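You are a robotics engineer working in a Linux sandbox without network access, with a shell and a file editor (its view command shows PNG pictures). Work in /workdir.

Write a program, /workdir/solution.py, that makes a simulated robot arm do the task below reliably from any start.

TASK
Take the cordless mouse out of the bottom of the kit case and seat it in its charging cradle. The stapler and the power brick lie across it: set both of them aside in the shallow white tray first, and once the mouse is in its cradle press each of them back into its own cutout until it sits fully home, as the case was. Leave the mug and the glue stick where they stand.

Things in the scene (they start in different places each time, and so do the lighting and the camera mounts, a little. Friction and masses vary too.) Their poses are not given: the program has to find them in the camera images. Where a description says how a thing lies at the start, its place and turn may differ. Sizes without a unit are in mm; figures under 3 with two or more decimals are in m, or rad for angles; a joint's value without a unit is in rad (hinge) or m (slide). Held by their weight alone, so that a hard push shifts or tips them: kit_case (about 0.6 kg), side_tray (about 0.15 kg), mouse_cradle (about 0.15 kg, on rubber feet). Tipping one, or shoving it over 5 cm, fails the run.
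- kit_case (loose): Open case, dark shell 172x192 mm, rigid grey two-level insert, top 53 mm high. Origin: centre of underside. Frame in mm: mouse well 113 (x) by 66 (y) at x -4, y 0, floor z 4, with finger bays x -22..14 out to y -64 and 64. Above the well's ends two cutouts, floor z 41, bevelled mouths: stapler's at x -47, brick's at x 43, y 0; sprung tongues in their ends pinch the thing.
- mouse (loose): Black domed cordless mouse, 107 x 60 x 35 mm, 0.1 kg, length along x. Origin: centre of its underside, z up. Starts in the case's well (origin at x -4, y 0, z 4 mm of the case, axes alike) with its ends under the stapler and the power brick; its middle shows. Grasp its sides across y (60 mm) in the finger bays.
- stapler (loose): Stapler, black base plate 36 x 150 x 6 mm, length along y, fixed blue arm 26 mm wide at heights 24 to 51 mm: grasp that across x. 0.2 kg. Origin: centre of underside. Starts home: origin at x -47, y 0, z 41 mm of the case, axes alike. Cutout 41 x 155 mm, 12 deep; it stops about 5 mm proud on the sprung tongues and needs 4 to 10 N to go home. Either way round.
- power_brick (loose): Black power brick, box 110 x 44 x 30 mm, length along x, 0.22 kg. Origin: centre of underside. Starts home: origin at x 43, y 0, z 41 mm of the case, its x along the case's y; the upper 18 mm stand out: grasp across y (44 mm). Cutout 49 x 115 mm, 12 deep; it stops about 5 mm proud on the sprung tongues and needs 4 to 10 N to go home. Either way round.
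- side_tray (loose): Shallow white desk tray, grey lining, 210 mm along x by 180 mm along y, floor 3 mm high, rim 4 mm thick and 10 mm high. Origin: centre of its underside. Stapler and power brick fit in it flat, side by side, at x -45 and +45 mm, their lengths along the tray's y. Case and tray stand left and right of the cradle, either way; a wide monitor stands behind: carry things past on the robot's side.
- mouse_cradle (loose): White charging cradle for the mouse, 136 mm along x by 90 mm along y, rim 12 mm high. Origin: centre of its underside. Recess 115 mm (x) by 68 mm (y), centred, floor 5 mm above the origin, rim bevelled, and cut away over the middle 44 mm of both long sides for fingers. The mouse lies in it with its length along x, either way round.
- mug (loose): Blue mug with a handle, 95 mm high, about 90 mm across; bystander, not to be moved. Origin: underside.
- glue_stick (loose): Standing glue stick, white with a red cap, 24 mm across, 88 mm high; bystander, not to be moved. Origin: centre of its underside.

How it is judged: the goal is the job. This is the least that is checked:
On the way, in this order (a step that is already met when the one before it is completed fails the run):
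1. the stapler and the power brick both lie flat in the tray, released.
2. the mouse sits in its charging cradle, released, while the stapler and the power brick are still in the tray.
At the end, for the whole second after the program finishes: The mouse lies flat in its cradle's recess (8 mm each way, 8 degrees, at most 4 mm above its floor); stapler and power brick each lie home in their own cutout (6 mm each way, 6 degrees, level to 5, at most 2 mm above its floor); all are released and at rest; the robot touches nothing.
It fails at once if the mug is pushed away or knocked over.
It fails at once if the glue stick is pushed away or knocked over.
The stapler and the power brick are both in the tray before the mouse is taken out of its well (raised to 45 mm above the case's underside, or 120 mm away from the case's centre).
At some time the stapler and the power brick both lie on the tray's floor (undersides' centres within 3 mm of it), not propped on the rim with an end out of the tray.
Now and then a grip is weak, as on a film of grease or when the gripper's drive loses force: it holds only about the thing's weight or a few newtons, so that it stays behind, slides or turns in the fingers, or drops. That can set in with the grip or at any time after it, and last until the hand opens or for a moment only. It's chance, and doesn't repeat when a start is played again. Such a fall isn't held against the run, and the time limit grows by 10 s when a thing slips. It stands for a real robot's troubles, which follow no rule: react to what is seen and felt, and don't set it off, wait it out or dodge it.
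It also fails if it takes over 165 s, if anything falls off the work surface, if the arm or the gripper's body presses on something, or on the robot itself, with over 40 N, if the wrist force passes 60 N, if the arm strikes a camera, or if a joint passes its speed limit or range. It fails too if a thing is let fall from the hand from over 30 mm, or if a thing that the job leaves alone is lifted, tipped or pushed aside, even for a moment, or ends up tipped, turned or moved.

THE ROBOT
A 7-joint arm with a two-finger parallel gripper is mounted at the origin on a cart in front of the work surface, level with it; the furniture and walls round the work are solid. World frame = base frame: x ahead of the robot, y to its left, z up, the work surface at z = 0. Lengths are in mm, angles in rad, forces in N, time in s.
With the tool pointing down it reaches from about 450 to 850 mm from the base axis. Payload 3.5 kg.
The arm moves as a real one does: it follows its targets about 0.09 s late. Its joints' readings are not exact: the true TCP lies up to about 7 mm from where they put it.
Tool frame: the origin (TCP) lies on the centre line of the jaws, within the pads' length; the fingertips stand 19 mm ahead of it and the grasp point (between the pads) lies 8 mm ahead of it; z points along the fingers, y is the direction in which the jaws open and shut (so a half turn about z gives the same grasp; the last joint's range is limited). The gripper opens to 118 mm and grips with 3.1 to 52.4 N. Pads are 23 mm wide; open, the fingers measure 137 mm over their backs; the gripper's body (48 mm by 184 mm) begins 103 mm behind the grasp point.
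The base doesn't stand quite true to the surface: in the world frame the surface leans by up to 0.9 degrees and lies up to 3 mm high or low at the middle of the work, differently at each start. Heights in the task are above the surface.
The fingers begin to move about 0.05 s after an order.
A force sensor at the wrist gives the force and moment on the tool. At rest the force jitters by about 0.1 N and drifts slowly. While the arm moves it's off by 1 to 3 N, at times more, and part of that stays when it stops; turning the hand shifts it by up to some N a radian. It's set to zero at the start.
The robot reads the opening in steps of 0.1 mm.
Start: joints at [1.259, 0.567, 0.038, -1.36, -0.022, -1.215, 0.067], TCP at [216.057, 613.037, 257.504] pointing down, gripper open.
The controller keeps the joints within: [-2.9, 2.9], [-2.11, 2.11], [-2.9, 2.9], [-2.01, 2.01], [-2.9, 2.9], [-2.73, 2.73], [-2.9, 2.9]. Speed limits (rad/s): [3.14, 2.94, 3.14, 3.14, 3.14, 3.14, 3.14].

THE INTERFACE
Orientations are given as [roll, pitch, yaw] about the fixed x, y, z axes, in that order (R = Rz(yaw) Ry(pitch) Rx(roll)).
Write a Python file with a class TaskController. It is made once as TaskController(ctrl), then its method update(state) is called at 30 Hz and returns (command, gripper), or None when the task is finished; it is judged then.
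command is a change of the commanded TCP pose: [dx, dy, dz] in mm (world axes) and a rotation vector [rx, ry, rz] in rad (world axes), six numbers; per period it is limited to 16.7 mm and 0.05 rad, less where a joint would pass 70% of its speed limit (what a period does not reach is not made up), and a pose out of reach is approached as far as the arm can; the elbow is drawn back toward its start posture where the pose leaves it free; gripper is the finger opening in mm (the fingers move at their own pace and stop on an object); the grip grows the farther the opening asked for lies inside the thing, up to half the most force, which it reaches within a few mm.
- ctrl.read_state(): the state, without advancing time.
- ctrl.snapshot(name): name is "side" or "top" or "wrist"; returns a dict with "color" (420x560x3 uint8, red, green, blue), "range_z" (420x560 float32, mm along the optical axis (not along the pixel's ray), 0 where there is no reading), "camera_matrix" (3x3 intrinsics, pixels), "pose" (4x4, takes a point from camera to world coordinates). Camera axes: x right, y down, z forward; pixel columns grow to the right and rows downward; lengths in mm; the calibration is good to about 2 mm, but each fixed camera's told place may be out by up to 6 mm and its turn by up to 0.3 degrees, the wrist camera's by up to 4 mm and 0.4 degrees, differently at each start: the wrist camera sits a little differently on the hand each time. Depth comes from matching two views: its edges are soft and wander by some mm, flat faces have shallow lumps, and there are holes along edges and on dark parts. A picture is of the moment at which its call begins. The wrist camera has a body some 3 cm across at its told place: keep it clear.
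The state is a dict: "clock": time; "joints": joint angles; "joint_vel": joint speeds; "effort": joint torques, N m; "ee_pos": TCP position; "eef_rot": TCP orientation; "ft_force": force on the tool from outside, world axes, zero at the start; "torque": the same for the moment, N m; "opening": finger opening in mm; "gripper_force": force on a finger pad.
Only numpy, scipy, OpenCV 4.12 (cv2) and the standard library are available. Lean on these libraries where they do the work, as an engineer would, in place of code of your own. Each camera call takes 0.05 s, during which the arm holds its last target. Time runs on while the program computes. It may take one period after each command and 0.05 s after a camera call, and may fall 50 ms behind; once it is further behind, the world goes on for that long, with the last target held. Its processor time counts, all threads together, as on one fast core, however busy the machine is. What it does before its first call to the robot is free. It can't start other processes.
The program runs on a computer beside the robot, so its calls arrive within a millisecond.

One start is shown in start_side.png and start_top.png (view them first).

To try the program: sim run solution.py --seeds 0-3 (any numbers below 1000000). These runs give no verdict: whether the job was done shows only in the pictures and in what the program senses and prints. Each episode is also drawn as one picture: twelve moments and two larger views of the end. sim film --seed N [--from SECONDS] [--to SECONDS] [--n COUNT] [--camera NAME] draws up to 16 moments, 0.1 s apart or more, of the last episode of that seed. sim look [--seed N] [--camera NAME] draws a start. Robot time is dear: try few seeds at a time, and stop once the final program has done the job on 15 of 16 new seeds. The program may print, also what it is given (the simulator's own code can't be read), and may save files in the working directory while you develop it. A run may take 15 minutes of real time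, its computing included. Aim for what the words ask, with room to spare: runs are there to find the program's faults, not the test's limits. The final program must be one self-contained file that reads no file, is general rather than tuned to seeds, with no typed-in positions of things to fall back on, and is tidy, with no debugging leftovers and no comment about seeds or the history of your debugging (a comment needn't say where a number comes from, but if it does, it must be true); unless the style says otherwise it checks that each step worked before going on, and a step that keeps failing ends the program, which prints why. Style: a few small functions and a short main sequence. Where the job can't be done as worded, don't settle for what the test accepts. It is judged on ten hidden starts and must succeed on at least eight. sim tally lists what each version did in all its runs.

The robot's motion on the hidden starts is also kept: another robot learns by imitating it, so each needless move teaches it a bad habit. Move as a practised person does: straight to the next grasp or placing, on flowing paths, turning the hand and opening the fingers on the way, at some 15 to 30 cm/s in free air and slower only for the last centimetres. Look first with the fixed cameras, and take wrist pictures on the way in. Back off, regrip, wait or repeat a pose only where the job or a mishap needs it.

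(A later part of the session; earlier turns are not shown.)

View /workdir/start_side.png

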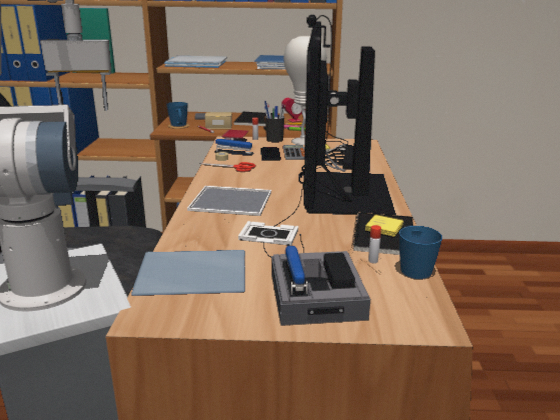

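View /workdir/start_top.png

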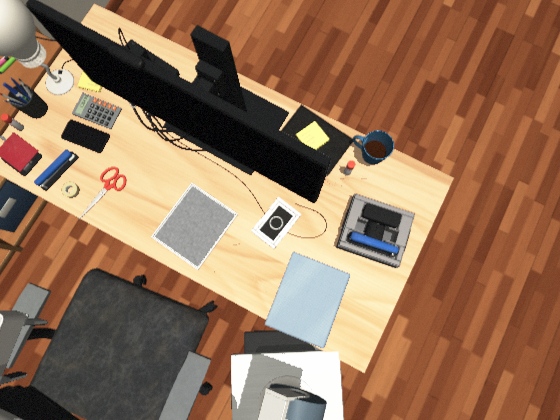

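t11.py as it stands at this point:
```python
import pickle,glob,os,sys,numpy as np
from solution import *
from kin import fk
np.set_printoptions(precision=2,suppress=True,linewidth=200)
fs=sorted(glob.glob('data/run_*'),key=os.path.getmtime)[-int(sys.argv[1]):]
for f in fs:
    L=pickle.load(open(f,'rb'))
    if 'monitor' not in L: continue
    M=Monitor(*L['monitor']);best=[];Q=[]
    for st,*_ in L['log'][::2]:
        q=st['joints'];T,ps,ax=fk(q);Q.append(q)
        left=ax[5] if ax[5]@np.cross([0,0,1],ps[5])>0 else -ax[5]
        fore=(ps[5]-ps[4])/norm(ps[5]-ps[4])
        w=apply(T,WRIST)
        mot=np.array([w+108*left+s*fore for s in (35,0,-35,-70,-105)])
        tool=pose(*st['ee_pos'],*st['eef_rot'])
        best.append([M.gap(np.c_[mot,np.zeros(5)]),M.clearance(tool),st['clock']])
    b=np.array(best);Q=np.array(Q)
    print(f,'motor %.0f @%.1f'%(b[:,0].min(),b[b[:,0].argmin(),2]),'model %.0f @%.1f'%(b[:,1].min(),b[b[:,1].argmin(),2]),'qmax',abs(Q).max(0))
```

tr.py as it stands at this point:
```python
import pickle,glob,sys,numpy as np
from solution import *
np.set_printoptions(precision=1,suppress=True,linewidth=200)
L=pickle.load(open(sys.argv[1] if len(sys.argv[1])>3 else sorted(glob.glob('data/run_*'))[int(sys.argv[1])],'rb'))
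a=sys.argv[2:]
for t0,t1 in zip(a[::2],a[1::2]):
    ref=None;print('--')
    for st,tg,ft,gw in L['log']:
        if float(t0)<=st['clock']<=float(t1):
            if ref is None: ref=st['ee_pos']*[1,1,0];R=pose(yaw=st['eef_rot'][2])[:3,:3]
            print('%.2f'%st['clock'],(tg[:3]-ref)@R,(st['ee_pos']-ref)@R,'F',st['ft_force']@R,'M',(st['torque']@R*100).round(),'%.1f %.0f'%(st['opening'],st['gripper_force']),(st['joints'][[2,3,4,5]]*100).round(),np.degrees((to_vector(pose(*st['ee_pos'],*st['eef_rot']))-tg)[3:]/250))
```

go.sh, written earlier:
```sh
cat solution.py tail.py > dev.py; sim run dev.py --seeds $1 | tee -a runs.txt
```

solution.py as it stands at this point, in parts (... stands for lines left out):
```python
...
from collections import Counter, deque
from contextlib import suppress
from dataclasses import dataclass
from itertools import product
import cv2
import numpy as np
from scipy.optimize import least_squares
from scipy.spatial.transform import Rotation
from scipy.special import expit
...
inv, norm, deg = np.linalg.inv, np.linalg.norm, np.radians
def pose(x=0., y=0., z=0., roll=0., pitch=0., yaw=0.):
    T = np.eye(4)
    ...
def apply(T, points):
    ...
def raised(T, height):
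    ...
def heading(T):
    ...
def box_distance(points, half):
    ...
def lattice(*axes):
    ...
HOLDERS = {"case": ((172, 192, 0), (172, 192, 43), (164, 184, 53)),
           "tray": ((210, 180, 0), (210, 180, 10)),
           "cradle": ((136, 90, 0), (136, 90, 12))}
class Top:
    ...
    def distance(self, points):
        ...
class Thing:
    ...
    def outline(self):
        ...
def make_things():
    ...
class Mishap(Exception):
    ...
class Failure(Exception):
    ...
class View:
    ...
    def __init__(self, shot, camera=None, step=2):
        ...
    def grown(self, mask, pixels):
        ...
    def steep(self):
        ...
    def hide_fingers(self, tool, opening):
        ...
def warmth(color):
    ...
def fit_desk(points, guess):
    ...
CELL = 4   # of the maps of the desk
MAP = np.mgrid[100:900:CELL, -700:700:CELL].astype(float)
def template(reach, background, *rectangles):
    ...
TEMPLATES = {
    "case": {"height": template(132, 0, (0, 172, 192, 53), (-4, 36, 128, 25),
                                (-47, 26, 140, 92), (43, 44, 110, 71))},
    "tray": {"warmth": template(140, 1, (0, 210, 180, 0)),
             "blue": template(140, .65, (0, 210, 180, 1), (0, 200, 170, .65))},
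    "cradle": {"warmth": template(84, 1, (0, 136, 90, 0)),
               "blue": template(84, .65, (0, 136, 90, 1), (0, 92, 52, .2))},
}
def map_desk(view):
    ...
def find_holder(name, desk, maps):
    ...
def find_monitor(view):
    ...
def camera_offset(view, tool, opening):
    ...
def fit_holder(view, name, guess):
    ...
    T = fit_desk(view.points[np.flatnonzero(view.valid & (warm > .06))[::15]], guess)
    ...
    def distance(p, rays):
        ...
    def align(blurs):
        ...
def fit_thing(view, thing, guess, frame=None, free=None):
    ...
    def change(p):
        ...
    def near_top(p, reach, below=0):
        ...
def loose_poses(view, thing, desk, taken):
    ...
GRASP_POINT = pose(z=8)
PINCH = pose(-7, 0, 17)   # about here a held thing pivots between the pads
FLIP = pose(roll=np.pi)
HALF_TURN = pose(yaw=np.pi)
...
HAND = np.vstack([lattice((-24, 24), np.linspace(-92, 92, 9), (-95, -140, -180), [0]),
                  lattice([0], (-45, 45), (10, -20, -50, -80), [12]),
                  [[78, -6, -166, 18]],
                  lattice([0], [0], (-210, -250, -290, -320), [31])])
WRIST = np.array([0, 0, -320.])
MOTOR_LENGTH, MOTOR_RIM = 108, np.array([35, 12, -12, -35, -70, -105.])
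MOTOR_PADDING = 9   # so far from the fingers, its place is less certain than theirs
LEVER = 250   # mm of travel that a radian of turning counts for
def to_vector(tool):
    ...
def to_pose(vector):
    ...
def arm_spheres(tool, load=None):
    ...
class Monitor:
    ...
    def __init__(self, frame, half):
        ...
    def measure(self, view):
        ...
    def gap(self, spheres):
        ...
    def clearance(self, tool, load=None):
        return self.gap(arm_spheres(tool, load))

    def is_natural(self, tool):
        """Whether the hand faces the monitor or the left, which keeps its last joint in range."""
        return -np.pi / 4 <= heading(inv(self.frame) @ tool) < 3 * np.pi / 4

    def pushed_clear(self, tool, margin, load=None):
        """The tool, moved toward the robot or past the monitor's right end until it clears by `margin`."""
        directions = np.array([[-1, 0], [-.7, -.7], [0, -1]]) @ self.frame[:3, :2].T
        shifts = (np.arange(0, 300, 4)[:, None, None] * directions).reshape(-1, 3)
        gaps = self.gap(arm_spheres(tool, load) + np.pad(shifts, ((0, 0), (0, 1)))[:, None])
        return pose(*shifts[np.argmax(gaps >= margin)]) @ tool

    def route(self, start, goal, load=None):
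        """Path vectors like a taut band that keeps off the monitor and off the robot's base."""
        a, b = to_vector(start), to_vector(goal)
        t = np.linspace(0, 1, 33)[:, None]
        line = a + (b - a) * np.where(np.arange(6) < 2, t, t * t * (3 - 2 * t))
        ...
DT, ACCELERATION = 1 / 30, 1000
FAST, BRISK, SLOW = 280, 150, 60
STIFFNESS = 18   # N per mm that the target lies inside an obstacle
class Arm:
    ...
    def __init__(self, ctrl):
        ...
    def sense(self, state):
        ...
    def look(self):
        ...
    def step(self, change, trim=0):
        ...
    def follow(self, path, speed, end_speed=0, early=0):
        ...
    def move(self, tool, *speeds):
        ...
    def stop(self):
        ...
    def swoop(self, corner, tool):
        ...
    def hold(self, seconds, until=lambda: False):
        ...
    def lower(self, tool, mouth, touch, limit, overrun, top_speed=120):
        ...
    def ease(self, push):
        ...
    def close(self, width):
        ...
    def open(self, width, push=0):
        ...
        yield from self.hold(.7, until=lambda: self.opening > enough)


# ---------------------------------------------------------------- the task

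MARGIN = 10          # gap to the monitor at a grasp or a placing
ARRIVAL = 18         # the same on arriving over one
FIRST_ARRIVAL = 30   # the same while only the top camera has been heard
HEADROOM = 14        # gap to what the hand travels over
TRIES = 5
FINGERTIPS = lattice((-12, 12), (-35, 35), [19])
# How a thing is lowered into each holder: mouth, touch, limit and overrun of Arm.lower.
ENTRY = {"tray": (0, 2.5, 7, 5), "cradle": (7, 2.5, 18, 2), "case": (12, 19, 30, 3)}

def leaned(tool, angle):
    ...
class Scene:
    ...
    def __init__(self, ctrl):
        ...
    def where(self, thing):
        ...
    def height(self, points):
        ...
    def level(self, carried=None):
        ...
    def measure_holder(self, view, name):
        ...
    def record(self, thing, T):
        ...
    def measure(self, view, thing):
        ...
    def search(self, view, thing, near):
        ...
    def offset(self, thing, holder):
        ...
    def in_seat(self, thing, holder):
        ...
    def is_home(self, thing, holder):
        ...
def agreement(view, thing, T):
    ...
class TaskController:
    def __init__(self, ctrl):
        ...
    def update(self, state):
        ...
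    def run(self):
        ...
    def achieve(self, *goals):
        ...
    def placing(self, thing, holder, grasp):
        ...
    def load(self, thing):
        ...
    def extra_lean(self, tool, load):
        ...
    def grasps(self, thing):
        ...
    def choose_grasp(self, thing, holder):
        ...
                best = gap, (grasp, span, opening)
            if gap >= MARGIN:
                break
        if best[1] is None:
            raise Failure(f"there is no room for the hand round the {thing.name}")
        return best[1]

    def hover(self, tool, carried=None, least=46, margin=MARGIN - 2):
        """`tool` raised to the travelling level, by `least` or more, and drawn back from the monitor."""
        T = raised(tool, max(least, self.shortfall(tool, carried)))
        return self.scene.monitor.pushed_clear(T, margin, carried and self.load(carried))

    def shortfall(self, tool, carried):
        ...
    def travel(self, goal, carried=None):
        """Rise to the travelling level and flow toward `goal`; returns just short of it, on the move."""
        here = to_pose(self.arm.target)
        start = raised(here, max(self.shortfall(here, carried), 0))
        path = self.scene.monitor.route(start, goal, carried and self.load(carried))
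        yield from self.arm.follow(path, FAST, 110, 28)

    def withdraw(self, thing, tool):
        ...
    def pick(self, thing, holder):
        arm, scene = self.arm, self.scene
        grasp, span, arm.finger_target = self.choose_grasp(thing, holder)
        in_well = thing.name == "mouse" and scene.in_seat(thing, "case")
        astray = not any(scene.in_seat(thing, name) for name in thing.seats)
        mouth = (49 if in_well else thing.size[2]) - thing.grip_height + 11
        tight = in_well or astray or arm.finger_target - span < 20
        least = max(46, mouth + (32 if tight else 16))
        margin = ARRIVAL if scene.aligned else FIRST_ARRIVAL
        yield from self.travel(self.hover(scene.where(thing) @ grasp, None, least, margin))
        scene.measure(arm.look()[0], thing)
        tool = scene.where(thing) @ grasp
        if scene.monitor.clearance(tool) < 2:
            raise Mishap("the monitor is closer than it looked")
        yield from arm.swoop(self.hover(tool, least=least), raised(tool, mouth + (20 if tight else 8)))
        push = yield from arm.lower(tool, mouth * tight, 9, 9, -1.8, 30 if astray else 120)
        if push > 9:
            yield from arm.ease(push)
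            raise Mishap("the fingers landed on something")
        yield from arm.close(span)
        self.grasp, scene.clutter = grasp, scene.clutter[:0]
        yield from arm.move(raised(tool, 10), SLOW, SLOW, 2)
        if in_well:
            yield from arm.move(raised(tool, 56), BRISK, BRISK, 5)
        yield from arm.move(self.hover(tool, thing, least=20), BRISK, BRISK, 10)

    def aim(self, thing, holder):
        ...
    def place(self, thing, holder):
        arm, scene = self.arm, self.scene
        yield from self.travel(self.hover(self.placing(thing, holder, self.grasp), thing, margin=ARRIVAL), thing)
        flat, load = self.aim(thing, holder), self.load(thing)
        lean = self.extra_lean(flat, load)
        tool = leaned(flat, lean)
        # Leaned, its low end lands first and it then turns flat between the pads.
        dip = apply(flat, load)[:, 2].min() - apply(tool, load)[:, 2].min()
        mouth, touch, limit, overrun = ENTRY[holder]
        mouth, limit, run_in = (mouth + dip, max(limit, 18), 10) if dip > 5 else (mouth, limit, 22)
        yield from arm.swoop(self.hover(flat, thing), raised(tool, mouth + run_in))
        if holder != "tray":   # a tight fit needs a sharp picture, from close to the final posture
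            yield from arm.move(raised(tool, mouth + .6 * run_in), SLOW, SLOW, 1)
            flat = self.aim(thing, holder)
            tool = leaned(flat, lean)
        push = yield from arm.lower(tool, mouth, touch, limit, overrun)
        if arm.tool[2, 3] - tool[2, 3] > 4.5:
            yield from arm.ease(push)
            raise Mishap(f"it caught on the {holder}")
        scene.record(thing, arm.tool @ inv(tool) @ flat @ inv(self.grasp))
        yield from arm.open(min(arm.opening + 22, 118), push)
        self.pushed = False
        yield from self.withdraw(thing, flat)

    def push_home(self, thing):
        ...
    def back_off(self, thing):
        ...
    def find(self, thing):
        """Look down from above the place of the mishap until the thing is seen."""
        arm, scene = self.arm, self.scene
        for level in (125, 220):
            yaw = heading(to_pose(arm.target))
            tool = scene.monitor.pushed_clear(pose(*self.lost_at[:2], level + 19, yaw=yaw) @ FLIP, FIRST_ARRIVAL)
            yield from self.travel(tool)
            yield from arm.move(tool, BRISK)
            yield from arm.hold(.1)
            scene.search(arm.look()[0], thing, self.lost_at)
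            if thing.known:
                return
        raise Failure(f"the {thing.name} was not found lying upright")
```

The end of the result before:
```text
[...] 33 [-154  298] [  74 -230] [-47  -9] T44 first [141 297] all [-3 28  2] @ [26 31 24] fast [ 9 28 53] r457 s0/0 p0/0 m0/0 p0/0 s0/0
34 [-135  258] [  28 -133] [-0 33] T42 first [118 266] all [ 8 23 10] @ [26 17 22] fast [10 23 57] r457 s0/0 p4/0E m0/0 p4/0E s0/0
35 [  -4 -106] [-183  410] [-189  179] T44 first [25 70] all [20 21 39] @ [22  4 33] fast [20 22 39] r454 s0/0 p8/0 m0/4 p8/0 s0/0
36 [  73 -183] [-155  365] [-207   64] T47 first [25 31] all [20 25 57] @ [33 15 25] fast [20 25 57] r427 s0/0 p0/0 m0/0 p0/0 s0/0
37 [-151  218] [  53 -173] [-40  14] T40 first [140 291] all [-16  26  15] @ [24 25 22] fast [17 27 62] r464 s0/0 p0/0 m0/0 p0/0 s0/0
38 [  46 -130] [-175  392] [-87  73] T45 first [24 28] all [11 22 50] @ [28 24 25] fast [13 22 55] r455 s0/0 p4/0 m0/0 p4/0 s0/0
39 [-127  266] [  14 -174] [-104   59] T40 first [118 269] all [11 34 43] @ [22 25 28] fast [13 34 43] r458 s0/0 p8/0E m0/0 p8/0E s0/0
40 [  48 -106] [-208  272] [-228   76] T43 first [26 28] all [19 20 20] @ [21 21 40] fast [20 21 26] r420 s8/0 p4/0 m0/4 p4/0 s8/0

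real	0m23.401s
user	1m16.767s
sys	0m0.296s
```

```bash
cd /workdir && python3 - <<'E'
s=open('solution.py').read()
def rep(a,b):
    global s
    assert s.count(a)==1,a
    s=s.replace(a,b)
rep('''    def pushed_clear(self, tool, margin, load=None):
        """The tool, moved toward the robot or past the monitor's right end until it clears by `margin`."""
        directions = np.array([[-1, 0], [-.7, -.7], [0, -1]]) @ self.frame[:3, :2].T
        shifts = (np.arange(0, 300, 4)[:, None, None] * directions).reshape(-1, 3)
        gaps = self.gap(arm_spheres(tool, load) + np.pad(shifts, ((0, 0), (0, 1)))[:, None])
        return pose(*shifts[np.argmax(gaps >= margin)]) @ tool
''','''    def pushed_clear(self, tool, margin, load=None, headings=None):
        """The tool, moved the least to clear by `margin`: toward the robot, to the right or along `headings`."""
        headings = headings or heading(self.frame) + deg([180, 225, 270])
        reach, angle = lattice(np.arange(0, 200, 5), headings).T
        shifts = np.c_[reach * np.cos(angle), reach * np.sin(angle), np.zeros((len(reach), 2))]
        gaps = self.gap(arm_spheres(tool, load) + shifts[:, None])
        return pose(*shifts[np.argmax(gaps >= margin), :2]) @ tool
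''')
rep('''    def hover(self, tool, carried=None, least=46, margin=MARGIN - 2):''','''    def hover(self, tool, carried=None, least=46):''')
rep("return self.scene.monitor.pushed_clear(T, margin, carried and self.load(carried))",
    "return self.scene.monitor.pushed_clear(T, MARGIN, carried and self.load(carried), [heading(tool) + np.pi])")
rep('''        here = to_pose(self.arm.target)
        start = raised(here, max(self.shortfall(here, carried), 0))
        path = self.scene.monitor.route(start, goal, carried and self.load(carried))
        yield from self.arm.follow(path, FAST, 110, 28)
''','''        here, monitor, load = to_pose(self.arm.target), self.scene.monitor, carried and self.load(carried)
        start = raised(here, max(self.shortfall(here, carried), 0))
        goal = monitor.pushed_clear(goal, ARRIVAL if self.scene.aligned else FIRST_ARRIVAL, load)
        yield from self.arm.follow(monitor.route(start, goal, load), FAST, 110, 28)
''')
rep("margin = ARRIVAL if scene.aligned else FIRST_ARRIVAL\n        yield from self.travel(self.hover(scene.where(thing) @ grasp, None, least, margin))","yield from self.travel(self.hover(scene.where(thing) @ grasp, least=least))")
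rep("thing, margin=ARRIVAL), thing)","thing), thing)")
rep("@ FLIP, FIRST_ARRIVAL)","@ FLIP, ARRIVAL)")
rep("FIRST_ARRIVAL = 30   # the same while only the top camera has been heard","FIRST_ARRIVAL = 30   # the same before the wrist camera has corrected the top camera")
open('solution.py','w').write(s)
E
export OMP_NUM_THREADS=1 OPENBLAS_NUM_THREADS=1; python3 mock.py
```

```text
0 [  53 -216] [-215  341] [-206  159] T46 first [30 34] all [24 28 54] @ [15 15 25] fast [24 28 54] r458 s0/0 p0/0 m0/0 p0/0 s0/0
1 [-142  265] [  -6 -128] [-99  74] T39 first [121 271] all [12 21 31] @ [22 14 27] fast [14 24 31] r456 s0/0 p12/0E m0/0 p12/0E s0/0
2 [  53 -210] [-175  275] [-183   86] T45 first [32 34] all [22 29 57] @ [15 36 25] fast [22 29 57] r458 s0/0 p0/0 m0/0 p0/0 s0/0
3 [  64 -127] [-231  357] [-80  79] T46 first [26 27] all [12 20 42] @ [26 25 44] fast [18 20 42] r455 s4/0 p0/0 m0/0 p0/0 s4/0
4 [-131  242] [  35 -209] [-33  27] T42 first [118 265] all [ 9 34  8] @ [23 26 23] fast [15 34 42] r459 s0/0 p8/0E m0/0 p8/0E s0/0
5 [  12 -191] [-163  322] [-76  88] T44 first [25 36] all [10 28 38] @ [25 14 25] fast [14 28 54] r453 s0/0 p0/0 m0/0 p0/0 s0/0
6 [  -2 -183] [-198  261] [-90  73] T42 first [27 43] all [10 28 44] @ [24 11 24] fast [23 28 49] r456 s0/0 p0/0 m0/0 p0/0 s0/0
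7 [-126  234] [ 103 -180] [-17  14] T43 first [113 259] all [11 29 17] @ [24 27 23] fast [15 29 40] r459 s0/0 p8/0E m0/0 p8/0E s0/0
8 [  80 -195] [-212  385] [-121  173] T48 first [28 29] all [22 26 55] @ [35 15 26] fast [22 26 55] r457 s0/0 p0/0 m0/0 p0/0 s0/0
9 [-257  227] [ 107 -174] [-159   46] T42 first [239 404] all [24 29 81] @ [30 30  5] fast [24 29 81] r459 s0/0 p0/0 m0/0 p0/0 s0/0
10 [  36 -201] [-229  234] [-115   46] T43 first [25 37] all [20 28 51] @ [24 14 24] fast [22 28 51] r455 s0/0 p0/0 m0/0 p0/0 s0/0
11 [-243  329] [  36 -182] [-145  106] T42 first [232 406] all [20 28 73] @ [ 9 14 29] fast [20 28 73] r448 s0/0 p0/0 m0/0 p0/0 s0/0
12 [-169  361] [  65 -229] [-141  119] T44 first [156 323] all [22 28 76] @ [31 18 31] fast [22 28 76] r455 s0/0 p0/0 m0/0 p0/0 s0/0
13 [-200  165] [  31 -156] [-12  25] T39 first [188 346] all [11 29 22] @ [22 12 21] fast [16 29 62] r456 s0/0 p0/0 m0/0 p0/0 s0/0
14 [  59 -103] [-185  384] [-144  113] T45 first [23 27] all [15 20 17] @ [23 24  5] fast [16 20 17] r458 s8/0 p4/0 m0/4 p4/0 s8/0
15 [-199  205] [  -4 -231] [-50  -0] T40 first [183 338] all [ 9 34 20] @ [22 12 22] fast [16 34 67] r458 s0/0 p0/0 m0/0 p0/0 s0/0
16 [-228  221] [  83 -205] [-3 -9] T43 first [212 373] all [10 28 10] @ [25 17 23] fast [16 28 69] r452 s0/0 p0/0 m0/0 p0/0 s0/0
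17 [-189  193] [  64 -180] [-7 31] T41 first [176 333] all [12 29 10] @ [23 16 22] fast [17 29 65] r459 s0/0 p0/0 m0/0 p0/0 s0/0
18 [-182  355] [  90 -227] [-144  155] T44 first [167 334] all [22 28 69] @ [31 19  5] fast [22 28 69] r459 s0/0 p0/0 m0/0 p0/0 s0/0
19 [-181  297] [  53 -193] [-81  72] T43 first [170 332] all [12 28 48] @ [25 30 23] fast [15 28 73] r457 s0/0 p0/0 m0/0 p0/0 s0/0
20 [-117  225] [ 111 -199] [-26  41] T43 first [109 257] all [10 31 23] @ [26 27 23] fast [12 31 34] r456 s0/0 p12/0E m0/0 p12/0E s0/0
21 [  27 -140] [-152  392] [-217   76] T45 first [32 31] all [22 25 45] @ [37 22 42] fast [22 25 45] r438 s4/0 p0/0 m0/0 p0/0 s4/0
22 [-236  325] [  94 -186] [-92 146] T44 first [222 391] all [13 26 54] @ [24 30 24] fast [15 26 76] r457 s0/0 p0/0 m0/0 p0/0 s0/0
23 [  54 -160] [-205  372] [-230  120] T46 first [28 26] all [22 26 51] @ [15  3 25] fast [22 26 51] r450 s0/0 p0/0 m0/0 p0/0 s0/0
24 [-126  304] [  27 -205] [ 6 18] T44 first [115 268] all [10 35 14] @ [27 37 24] fast [13 35 43] r454 s0/0 p8/0E m0/0 p8/0E s0/0
25 [-231  263] [  48 -165] [ 0 18] T43 first [217 382] all [10 27  4] @ [26 13 23] fast [13 27 77] r452 s0/0 p0/0 m0/0 p0/0 s0/0
26 [-252  279] [  17 -164] [-69  27] T41 first [240 409] all [13 28 46] @ [24 13 22] fast [15 28 66] r458 s0/0 p0/0 m0/0 p0/0 s0/0
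27 [  73 -164] [-152  207] [-89  35] T43 first [25 27] all [12 27 46] @ [24  3 24] fast [22 27 54] r456 s0/0 p0/0 m0/0 p0/0 s0/0
28 [  19 -206] [-150  341] [-137  123] T45 first [28 40] all [21 30 55] @ [15 14 25] fast [21 30 55] r455 s0/0 p0/0 m0/0 p0/0 s0/0
29 [ -10 -188] [-196  242] [-186   51] T41 first [27 50] all [23 30 63] @ [14 30 23] fast [23 30 63] r436 s0/0 p0/0 m0/0 p0/0 s0/0
30 [   0 -151] [-175  368] [-150   54] T44 first [21 40] all [20 28 60] @ [14 35 24] fast [20 28 60] r451 s0/0 p0/0 m0/0 p0/0 s0/0
31 [-245  345] [  69 -211] [-148  111] T44 first [235 408] all [22 28 63] @ [13 18 39] fast [22 28 63] r460 s0/0 p0/0 m0/0 p0/0 s0/0
32 [-217  394] [  15 -229] [-21  31] T46 first [206 377] all [10 31 21] @ [26 18 25] fast [15 31 72] r455 s0/0 p0/0 m0/0 p0/0 s0/0
33 [-154  298] [  74 -230] [-47  -9] T44 first [141 297] all [11 28  9] @ [26 31 24] fast [14 28 67] r457 s0/0 p0/0 m0/0 p0/0 s0/0
34 [-135  258] [  28 -133] [-0 33] T42 first [118 266] all [11 23 10] @ [26 17 22] fast [13 23 57] r457 s0/0 p4/0E m0/0 p4/0E s0/0
35 [  -4 -106] [-183  410] [-189  179] T44 first [25 70] all [20 21 39] @ [22  4 33] fast [20 22 39] r454 s0/0 p8/0 m0/4 p8/0 s0/0
36 [  73 -183] [-155  365] [-207   64] T47 first [25 31] all [20 25 57] @ [33 15 25] fast [20 25 57] r427 s0/0 p0/0 m0/0 p0/0 s0/0
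37 [-151  218] [  53 -173] [-40  14] T41 first [140 291] all [12 27 21] @ [24 29 22] fast [15 27 62] r464 s0/0 p0/0 m0/0 p0/0 s0/0
38 [  46 -130] [-175  392] [-87  73] T46 first [25 28] all [13 22 50] @ [26 23 25] fast [16 22 55] r455 s0/0 p4/0 m0/0 p4/0 s0/0
39 [-127  266] [  14 -174] [-104   59] T40 first [118 269] all [11 34 43] @ [22 25 28] fast [13 34 43] r458 s0/0 p8/0E m0/0 p8/0E s0/0
40 [  48 -106] [-208  272] [-228   76] T43 first [26 28] all [19 20 20] @ [21 21 40] fast [20 21 26] r420 s8/0 p4/0 m0/4 p4/0 s8/0
```

```bash
cd /workdir && python3 - <<'E'
import time,pickle
from solution import *
H,F,h=pickle.load(open('data/scenes.pkl','rb'))[40];M=Monitor(F,h)
a=H['tray']@pose(z=120,yaw=1.57)@FLIP;b=H['case']@pose(-47,-30,z=140,yaw=1.57)@FLIP;load=make_things()[0].outline()
for _ in range(3):
    t=time.process_time();M.route(a,b,load);t1=time.process_time();M.pushed_clear(b,18,load);print(t1-t,time.process_time()-t1)
E
sh go.sh 203,38,20 | grep -v "^    [0-9.]* \(#\)"; python3 t11.py 3
```

```text
0.023947351000000117 0.002257092000000016
0.023116203000000057 0.001170822999999821
0.02008342799999996 0.0016926859999999433
seed 203: ran (71.95 s, 0.28 s of it while the program computed)
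  peaks (forces smoothed over 0.04 s; joint_speed as a share of its limit): {'wrist_N': 26.94, 'joint_speed': 0.7}
  printed:
    0.0 GRASP stapler -> tray [-0. -8.  0.] 24
    4.8 lower lat 0.0 err [0.6 0.2 1.7] lean 8 F [-0.6  0.4  0.1] 0.9s grip 48.0 0 q36 [-21. -71.]
    9.0 lower lat 0.5 err [ 0.4  0.3 -0.6] lean 8 F [-1.   0.3  6. ] 1.2s grip 23.4 26 q36 [-21. -51.]
    9.7 GRASP power brick -> tray [-0. -4. -0.] 44
    12.8 lower lat 0.0 err [0.2 0.6 1.4] lean 4 F [ 0.  -0.6  0.4] 0.6s grip 68.0 0 q36 [-18. -84.]
    16.8 lower lat 0.4 err [-0.2  0.1 -0.2] lean 4 F [-0.8  0.2  7.7] 0.9s grip 43.8 26 q36 [-14. -63.]
    17.4 GRASP mouse -> cradle [4. 0. 0.] 58
    21.6 lower lat 1.8 err [-0.2 -0.3  1.6] lean 4 F [-0.5  0.1  0.6] 1.3s grip 82.1 0 q36 [-27. -68.]
    32.3 lower lat 0.0 err [ 5.9  3.6 19.7] lean 6 F [1.2 2.1 0.4] 8.1s grip 56.2 26 q36 [-143. -134.]
    mouse: it caught on the cradle
    41.8 lower lat 8.2 err [3.9 3.8 6. ] lean 6 F [0.4 1.2 1.5] 8.1s grip 56.2 26 q36 [-143. -135.]
    mouse: it caught on the cradle
    51.2 lower lat 0.0 err [ 3.5  6.8 15. ] lean 6 F [ 0.6 -0.7  0.3] 8.1s grip 56.2 26 q36 [-143. -134.]
    mouse: it caught on the cradle
    60.7 lower lat 0.0 err [ 4.4  3.3 14.1] lean 6 F [-0.5  0.3 -0.2] 8.0s grip 56.2 26 q36 [-143. -134.]
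    mouse: it caught on the cradle
    70.1 lower lat 0.0 err [ 3.2  6.5 12.4] lean 6 F [ 1.  -0.7 -0.1] 8.0s grip 56.2 26 q36 [-143. -134.]
    mouse: it caught on the cradle
    stopped: the mouse would not go into the cradle
    weak [] [] gaps [416.7  83.4  83.4  83.4  83.4  83.4]
    data/run_1219328914.pkl
seed 38: ran (51.71 s, 0.31 s of it while the program computed)
  peaks (forces smoothed over 0.04 s; joint_speed as a share of its limit): {'wrist_N': 29.63, 'joint_speed': 0.42}
  printed:
    0.0 GRASP stapler -> tray [-0.  0.  0.] 24
    5.0 lower lat 0.0 err [0.2 0.  1.7] lean 1 F [0.6 1.4 0.1] 0.9s grip 48.0 0 q36 [-22. -68.]
    9.2 lower lat 0.6 err [-0.5 -0.   0.4] lean 1 F [-1.8  0.6  6. ] 0.7s grip 23.6 26 q36 [-11. -84.]
    9.8 GRASP power brick -> tray [-0. -4. -0.] 44
    13.4 lower lat 0.0 err [0.1 0.4 1.6] lean 4 F [0.3 1.1 0.7] 0.6s grip 68.0 0 q36 [-12. -82.]
    17.5 lower lat 0.7 err [-0.7  0.3  0.3] lean 4 F [-1.9  1.6 16.2] 0.7s grip 43.8 26 q36 [-12. -83.]
    18.0 GRASP mouse -> cradle [-0.  0.  0.] 58
    22.4 lower lat 1.4 err [-0.3 -0.3  1.5] lean 1 F [ 0.  -0.5  0.8] 1.2s grip 82.1 0 q36 [-28. -67.]
    mouse: it slipped out of the fingers
    24.0 FOUND mouse case [-7.4 -1.4  4.  -0.   0.  -1.3]
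    24.0 GRASP mouse -> cradle [-0.  0.  0.] 58
    25.7 lower lat 0.8 err [-0.5  0.6  1.7] lean 1 F [-0.  -1.5 -1.5] 1.2s grip 82.1 0 q36 [-14. -62.]
    29.4 lower lat 0.6 err [0.2 0.1 0.9] lean 6 F [0.6 0.7 4.4] 1.1s grip 57.4 26 q36 [-31. -47.]
    30.1 GRASP power brick -> case [-0. -4. -0.] 44
    33.1 lower lat 0.0 err [-1.1 -0.2  1.7] lean 4 F [ 0.2  0.  -1. ] 0.7s grip 68.0 0 q36 [ 10. -80.]
    38.0 lower lat 0.7 err [-0.   0.3  0. ] lean 4 F [ 2.7  5.9 25.5] 1.3s grip 43.8 26 q36 [-10. -80.]
    38.5 GRASP stapler -> case [-0.  0.  0.] 24
    42.1 lower lat 0.0 err [-0.1 -0.1  1.7] lean 1 F [ 0.5 -2.1  0.6] 0.7s grip 48.0 0 q36 [-15. -85.]
    47.0 lower lat 1.1 err [0.1 0.  1.9] lean 1 F [ 3.1  5.1 32.4] 1.4s grip 23.4 26 q36 [-22. -67.]
    47.5 GRASP stapler -> case [-0. -4. -0.] 24
    49.6 lower lat 0.4 err [ 0.3 -0.1 -3.4] lean 2 F [ 2.5  4.7 21. ] 1.7s grip 0.4 11 q36 [-19. -74.]
    done
    weak [22.8] [22.9] gaps [491.7  83.4  83.4  83.4  83.4  83.4]
    data/run_1169288356.pkl
seed 20: ran (44.38 s, 0.29 s of it while the program computed)
  peaks (forces smoothed over 0.04 s; joint_speed as a share of its limit): {'wrist_N': 21.31, 'joint_speed': 0.64}
  printed:
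    0.0 GRASP stapler -> tray [-0.  0.  0.] 24
    3.7 lower lat 0.0 err [-0.   0.6  1.7] lean 1 F [-1.4  0.1 -0.8] 0.9s grip 48.0 0 q36 [ -8. -74.]
    8.0 lower lat 0.3 err [-0.2  0.  -0.6] lean 1 F [1.1 0.7 5.5] 1.2s grip 23.4 26 q36 [-10. -68.]
    8.6 GRASP power brick -> tray [  0. -12. -90.] 110
    12.6 lower lat 0.6 err [0.1 0.1 1.8] lean 13 F [-0.6 -0.5 -1.1] 1.1s grip 118.0 0 q36 [-47. -61.]
    16.1 lower lat 0.7 err [-0.9  0.1  0. ] lean 13 F [-0.9  0.8  2.4] 0.6s grip 109.7 26 q36 [-23. -54.]
    16.6 GRASP mouse -> cradle [-0.  0.  0.] 58
    20.2 lower lat 1.9 err [ 0.1 -0.4  1.8] lean 1 F [-0.8 -0.6 -0.2] 1.3s grip 82.1 0 q36 [-27. -71.]
    24.2 lower lat 3.4 err [ 0.6 -0.4  0.9] lean 23 F [0.1 0.5 3.5] 1.4s grip 58.0 26 q36 [-47. -14.]
    25.4 GRASP power brick -> case [  0. -12. -90.] 110
    28.4 lower lat 0.9 err [-0.2 -0.1  1.7] lean 13 F [-0.   3.   0.9] 1.1s grip 118.0 0 q36 [-11. -51.]
    33.1 lower lat 0.8 err [ 0.3  0.  -0.2] lean 12 F [-2.8 -0.4 20.9] 1.6s grip 109.7 26 q36 [-39. -60.]
    33.6 GRASP stapler -> case [-0.  0.  0.] 24
    37.3 lower lat 0.0 err [0.2 0.5 1.7] lean 1 F [ 1.8 -0.2  0.5] 0.8s grip 48.0 0 q36 [  3. -67.]
    42.2 lower lat 0.4 err [-0.3 -0.2 -0.6] lean 1 F [-2.5  3.7 20.8] 1.6s grip 23.6 26 q36 [-14. -73.]
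    done
    weak [] [] gaps [475.   83.4  83.4  83.4  83.4  83.4]
    data/run_1118925054.pkl
seed 20 drawn, picture: /workdir/pics/film_97_20.png
seed 38 drawn, picture: /workdir/pics/film_97_38.png
seed 203 drawn, picture: /workdir/pics/film_97_203.png
3 run
data/run_1118925054.pkl motor 36 @14.6 model 4 @23.8 qmax [1.26 0.81 0.65 2.   0.54 1.22 1.82]
data/run_1169288356.pkl motor 18 @21.4 model 10 @28.3 qmax [1.26 0.9  0.51 2.   0.43 1.22 1.73]
data/run_1219328914.pkl motor 15 @20.5 model 10 @20.9 qmax [1.26 1.39 1.46 2.01 1.56 1.35 1.58]
```

```bash
cd /workdir && cat > t14.py <<'E'
import pickle,glob,os,sys,numpy as np
from solution import *
np.set_printoptions(precision=2,suppress=True,linewidth=200)
R=[]
for f in sorted(glob.glob('data/run_*'),key=os.path.getmtime)[-22:]:
    L=pickle.load(open(f,'rb'))
    for st,tg,*_ in L['log'][::2]:
        T=pose(*st['ee_pos'],*st['eef_rot']);w=apply(T,WRIST);R.append([norm(w-[0,0,283]),*st['joints'][[2,3,4,5]],norm(st['joint_vel'])])
R=np.array(R)
for d in range(420,560,8):
    Q=R[(R[:,0]>=d)&(R[:,0]<d+8)]
    if len(Q): print(d,len(Q),'q3',np.percentile(Q[:,1],[5,50,95]),'q4',np.percentile(Q[:,2],[5,50,95]))
S=pickle.load(open('data/scenes.pkl','rb'))
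for n,off in (('cradle',pose(z=22+8+320)),('tray',pose(-55,0,36+328)),('case',pose(-4,0,21+328)),('case',pose(-47,0,74+328))):
    print(n,np.sort([int(norm((H[n]@off)[:3,3]-[0,0,283])) for H,_,_ in S])[:22])
E
python3 t14.py; python3 tr.py data/run_1219328914.pkl 22.5 25 | cut -c1-150 | awk 'NR%3==0'; python3 tr.py data/run_1169288356.pkl 45.6 47.1 | cut -c1-120|awk 'NR%2==0'; grep -A60 '^seed 38' runs.txt | tail -62 | grep '4[4-9]\.[0-9] #' | head -5
```

```text
420 46 q3 [-0.9  -0.74 -0.57] q4 [-2.   -2.   -1.97]
428 27 q3 [-0.96 -0.61 -0.53] q4 [-2.   -2.   -1.95]
436 45 q3 [-0.97 -0.59 -0.5 ] q4 [-2.   -2.   -1.93]
444 20 q3 [-1.02 -0.57 -0.45] q4 [-2.  -2.  -1.9]
452 82 q3 [-0.97 -0.52 -0.44] q4 [-2.  -2.  -1.9]
460 156 q3 [-0.7  -0.5  -0.32] q4 [-2.   -1.98 -1.93]
468 198 q3 [-0.69 -0.38 -0.28] q4 [-2.   -1.98 -1.91]
476 462 q3 [-0.64 -0.32 -0.22] q4 [-1.99 -1.98 -1.91]
484 769 q3 [-0.63 -0.28 -0.16] q4 [-1.99 -1.97 -1.89]
492 837 q3 [-0.61 -0.25 -0.1 ] q4 [-1.99 -1.95 -1.86]
500 779 q3 [-0.64 -0.24 -0.08] q4 [-1.97 -1.93 -1.84]
508 707 q3 [-0.48 -0.22 -0.05] q4 [-1.95 -1.91 -1.85]
516 570 q3 [-0.49 -0.23 -0.08] q4 [-1.93 -1.89 -1.83]
524 426 q3 [-0.54 -0.23 -0.08] q4 [-1.91 -1.87 -1.79]
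532 557 q3 [-0.46 -0.24 -0.09] q4 [-1.88 -1.85 -1.8 ]
540 439 q3 [-0.58 -0.21 -0.08] q4 [-1.86 -1.83 -1.73]
548 490 q3 [-0.49 -0.19 -0.08] q4 [-1.84 -1.81 -1.74]
556 593 q3 [-0.41 -0.18 -0.04] q4 [-1.82 -1.79 -1.74]
cradle [427 439 443 449 455 460 472 475 499 501 502 506 508 511 517 519 521 524 528 532 533 535]
tray [491 492 496 500 505 508 511 513 522 523 525 532 538 540 544 544 545 546 553 563 563 564]
case [503 522 526 527 535 537 541 542 547 547 547 564 567 573 574 578 587 588 588 594 595 599]
case [489 491 493 508 509 510 515 517 518 525 536 542 544 544 555 555 556 557 561 562 565 566]
22.53 [-31.2  -6.3 110.4] [ -6.2  -1.  113.4] F [ 1.5  0.5 -0.1] M [ -7. -12.   0.] 56.2 26 [ -23. -172.   29.  -78.] [ 0.2 -0.3 -0.1]
22.63 [-56.9  -8.3 103.9] [-26.4  -4.8 113.7] F [-0.5  1.1 -0.5] M [-9. -7.  0.] 56.2 26 [ -23. -178.   29.  -76.] [ 0.2 -0.1 -0.4]
22.73 [-81.9  -1.8  99.3] [-50.8  -7.9 107.9] F [ 1.2  0.1 -1.1] M [-19.  -3.   1.] 56.2 26 [ -23. -185.   29.  -72.] [-0.  -0.  -0.6]
22.83 [-102.7   12.9   97.8] [-76.9  -2.4 102.5] F [-0.1 -0.4 -1.2] M [-17.   4.   1.] 56.2 26 [ -24. -191.   30.  -68.] [ 0.   0.1 -1.1]
22.93 [-120.    33.1   98.7] [-98.5  11.  100.6] F [-2.2 -1.3 -0.4] M [-17.   3.   1.] 56.2 26 [ -24. -195.   31.  -66.] [ 0.   0.1 -1.7]
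23.03 [-139.1   51.7   99.1] [-116.2   30.7  101.1] F [-0.7  0.4 -1.8] M [-9. -3.  0.] 56.2 26 [ -26. -197.   32.  -65.] [ 0.   0.  -1.9]
23.13 [-159.3   69.    99.1] [-135.1   50.6  101.5] F [ 0.   0.4 -1.2] M [-9. -3.  0.] 56.2 26 [ -28. -198.   34.  -64.] [ 0.1  0.  -1.9]
23.23 [-180.3   85.6   99. ] [-154.6   68.9  103.2] F [-0.7  0.2 -1.3] M [-7. -2.  1.] 56.2 26 [ -33. -199.   39.  -64.] [ 0.3 -0.2 -1.9]
23.33 [-202.2  101.3   98.8] [-173.1   86.5  104.4] F [-1.1 -0.4 -1.4] M [-8. -7.  1.] 56.2 26 [ -40. -199.   45.  -64.] [ 0.5 -0.7 -1.7]
23.43 [-224.3  115.9   98.7] [-195.5  102.4  103.9] F [ 0.1  0.8 -0.2] M [-9. -3.  1.] 56.2 26 [ -48. -200.   53.  -66.] [ 0.5 -0.6 -1.4]
23.53 [-242.4  127.1   98.6] [-218.1  117.1  103.2] F [-0.2  0.5 -0.7] M [-8.  1.  1.] 56.2 26 [ -57. -200.   62.  -68.] [ 0.5 -0.4 -0.8]
23.63 [-255.2  134.8   98.5] [-237.6  129.   102.6] F [-1.3 -0.4 -2.8] M [-7.  2.  1.] 56.2 26 [ -65. -200.   69.  -70.] [ 0.4 -0.3 -0.3]
23.78 [-264.5  140.6   97.3] [-254.5  138.9  101.9] F [ 0.1 -0.9 -1. ] M [-15.  -9.   1.] 56.2 26 [ -71. -200.   75.  -72.] [ 0.3  0.8 -0.5]
23.88 [-272.2  145.5   90.2] [-263.3  145.8  102. ] F [-0.9 -0.2 -1.7] M [-6. -2.  0.] 56.2 26 [ -79. -200.   85.  -75.] [ 1.   1.6 -0.9]
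23.98 [-276.9  148.5   77.4] [-272.1  149.8   96.9] F [-1.6  0.6 -0.6] M [-11.  -0.   2.] 56.2 26 [ -96. -200.  103.  -83.] [ 1.3  1.4 -0.8]
24.08 [-280.2  150.6   66.8] [-279.   151.3   85. ] F [-2.   1.6 -1.6] M [-6.  6.  2.] 56.2 26 [-114. -200.  124.  -99.] [ 1.1  1.5 -0.8]
24.18 [-280.6  150.9   60.6] [-279.3  147.2   74. ] F [-2.1 -1.  -0.1] M [-7.  6.  1.] 56.2 26 [-132. -200.  138. -118.] [-0.   1.4 -1. ]
24.28 [-282.1  151.4   54. ] [-277.5  144.8   63.7] F [-1.2 -0.9 -1.4] M [-15.  -0.  -0.] 56.2 26 [-139. -200.  145. -127.] [-1.3  1.3  0.3]
24.43 [-283.2  151.8   48. ] [-280.6  152.6   60.2] F [-1.6  0.7 -0.2] M [-5.  6.  1.] 56.2 26 [-141. -200.  148. -131.] [-0.   1.4  0.8]
24.53 [-283.4  151.8   46.7] [-279.2  154.7   56.7] F [-0.4  0.5 -0.8] M [-6. -0.  0.] 56.2 26 [-142. -200.  151. -134.] [ 0.1  1.1 -0.1]
24.63 [-283.4  151.8   45.6] [-278.8  153.3   53.1] F [-0.9  0.2 -2. ] M [-14.   3.   1.] 56.2 26 [-143. -200.  152. -134.] [-0.3  1.  -0.5]
24.73 [-283.4  151.8   44.9] [-278.   153.8   52.5] F [-0.2  0.8 -1.2] M [-11.   2.   0.] 56.2 26 [-143. -201.  153. -134.] [-0.2  0.8 -0.8]
24.83 [-283.4  151.8   44.3] [-276.7  153.8   52.7] F [-0.2  0.1 -1.6] M [-11.  -3.   1.] 56.2 26 [-143. -201.  153. -134.] [-0.3  0.6 -1. ]
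24.93 [-283.4  151.8   43.8] [-276.5  154.7   52.7] F [-0.8  0.2 -1.5] M [-10.   4.   1.] 56.2 26 [-143. -201.  153. -134.] [-0.3  0.4 -0.8]
45.62 [  1.1  -1.9 109. ] [  0.    0.  115.8] F [ 0.   0.1 -2.5] M [ 1.  3. -1.] 23.4 26 [ -23. -184.   17.  -74.] [0.4 
45.74 [  1.4  -2.  104.9] [  0.8  -3.2 112. ] F [ 0.3 -0.1 -1.1] M [ 4. -2. -0.] 23.4 26 [ -23. -184.   17.  -73.] [-0. 
45.81 [  1.5  -2.  103.9] [  1.4  -5.1 109.9] F [-0.5 -1.8 -1.2] M [-8.  0.  2.] 23.4 26 [ -23. -184.   17.  -72.] [-0.3
45.88 [  1.5  -2.  103. ] [  1.7  -4.7 106.8] F [-0.3 -0.3 -2.5] M [ 0.  0. -1.] 23.4 26 [ -23. -184.   18.  -71.] [-0.2
45.94 [  1.5  -2.  101.2] [  1.8  -3.4 104.6] F [-0.2  0.2 -1.7] M [ 4.  1. -1.] 23.4 26 [ -23. -184.   18.  -71.] [-0.1
46.01 [ 1.5 -2.  99.1] [  1.8  -2.9 103.2] F [-0.3 -0.  -1.5] M [ 3.  1. -0.] 23.4 26 [ -23. -184.   18.  -71.] [-0.   0
46.08 [ 1.5 -2.  97.5] [  2.2  -2.8 101.5] F [-0.2 -0.  -0.8] M [-1.  3.  0.] 23.4 26 [ -23. -185.   18.  -70.] [-0.   0
46.14 [ 1.5 -2.  95.1] [ 2.6 -2.2 99.3] F [-0.2  0.4 -1.5] M [ 2. -1. -0.] 23.4 26 [ -23. -185.   18.  -70.] [-0.  -0.  
46.21 [ 1.5 -2.  91.9] [ 2.5 -1.7 97.2] F [-0.5  0.3 -1.7] M [2. 1. 0.] 23.4 26 [ -23. -185.   18.  -69.] [ 0.  -0.  -0.
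46.27 [ 1.5 -2.  89.9] [ 2.2 -1.7 94.5] F [ 0.2  0.  -2. ] M [0. 1. 1.] 23.4 26 [ -22. -185.   18.  -69.] [ 0.  -0.  -0.
46.34 [ 1.5 -2.  88.8] [ 1.9 -1.5 91.6] F [ 2.5 -0.4  0.5] M [ -4. -28.   3.] 23.4 26 [ -22. -185.   18.  -68.] [ 0.1 -0
46.41 [ 1.6 -2.  88.2] [ 1.9 -1.7 89.7] F [2.7 0.4 2.3] M [ -4. -35.   2.] 23.4 26 [ -22. -186.   18.  -68.] [ 0.1 -0.  
46.48 [ 1.7 -2.  87.8] [ 1.8 -1.8 88.8] F [3.  0.4 8.7] M [ 18. -42.   4.] 23.4 26 [ -22. -186.   18.  -67.] [ 0.1 -0.  
46.54 [ 1.7 -2.  87.4] [ 1.7 -1.9 88.6] F [ 3.1  1.4 10.4] M [ 35. -52.   5.] 23.4 26 [ -22. -186.   18.  -67.] [ 0.1 -0
46.61 [ 1.7 -2.  87.1] [ 1.7 -1.9 88.5] F [2.9 1.2 9.7] M [ 38. -45.   6.] 23.4 26 [ -22. -186.   18.  -67.] [ 0. -0.  0
46.67 [ 1.7 -2.  86.8] [ 1.7 -1.9 88.4] F [ 2.9  2.2 14.8] M [ 53. -48.   7.] 23.4 26 [ -22. -186.   18.  -67.] [ 0. -0.
46.74 [ 1.7 -2.  86.4] [ 1.6 -1.9 88.3] F [ 3.   3.  18.4] M [ 67. -50.   7.] 23.4 26 [ -22. -186.   18.  -67.] [ 0. -0.
46.81 [ 1.7 -2.  86.1] [ 1.6 -1.9 88.3] F [ 3.   3.4 21.8] M [ 84. -54.   6.] 23.4 26 [ -22. -186.   18.  -67.] [0. 0. 0
46.88 [ 1.7 -2.  85.8] [ 1.6 -2.  88.2] F [ 3.   4.2 25.1] M [ 97. -57.   7.] 23.4 26 [ -22. -186.   18.  -67.] [0. 0. 0
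46.94 [ 1.7 -2.  85.4] [ 1.6 -2.  88.2] F [ 3.   4.7 27.4] M [111. -56.   8.] 23.4 26 [ -22. -186.   18.  -67.] [0.  0. 
47.01 [ 1.7 -2.  88.7] [ 1.5 -2.  88.1] F [ 2.7  5.2 30. ] M [116. -53.   9.] 23.4 26 [ -22. -186.   18.  -67.] [0.  0. 
47.08 [ 1.7 -2.  88.7] [ 1.5 -2.  87.9] F [-0.2  0.1  1.4] M [1. 3. 1.] 28.5 0 [ -22. -186.   18.  -67.] [0.  0.  0.1]
    45.2 #17 case d=[ 0.1 -1.  -0.1  0.3] stapler hand [ 1.9  0.   0.7 -0.  -0.2 -0. ]
    45.6 #18 case d=[ 0.3  0.7  0.  -0.2] stapler hand [ 0.   0.  -0.1 -0.  -0.1 -0. ]
    47.5 #19 case d=[-0.1  0.2  0.1 -0. ] stapler seat [ 0.2 -0.   2.2  0.   1.7 -0.1]
```

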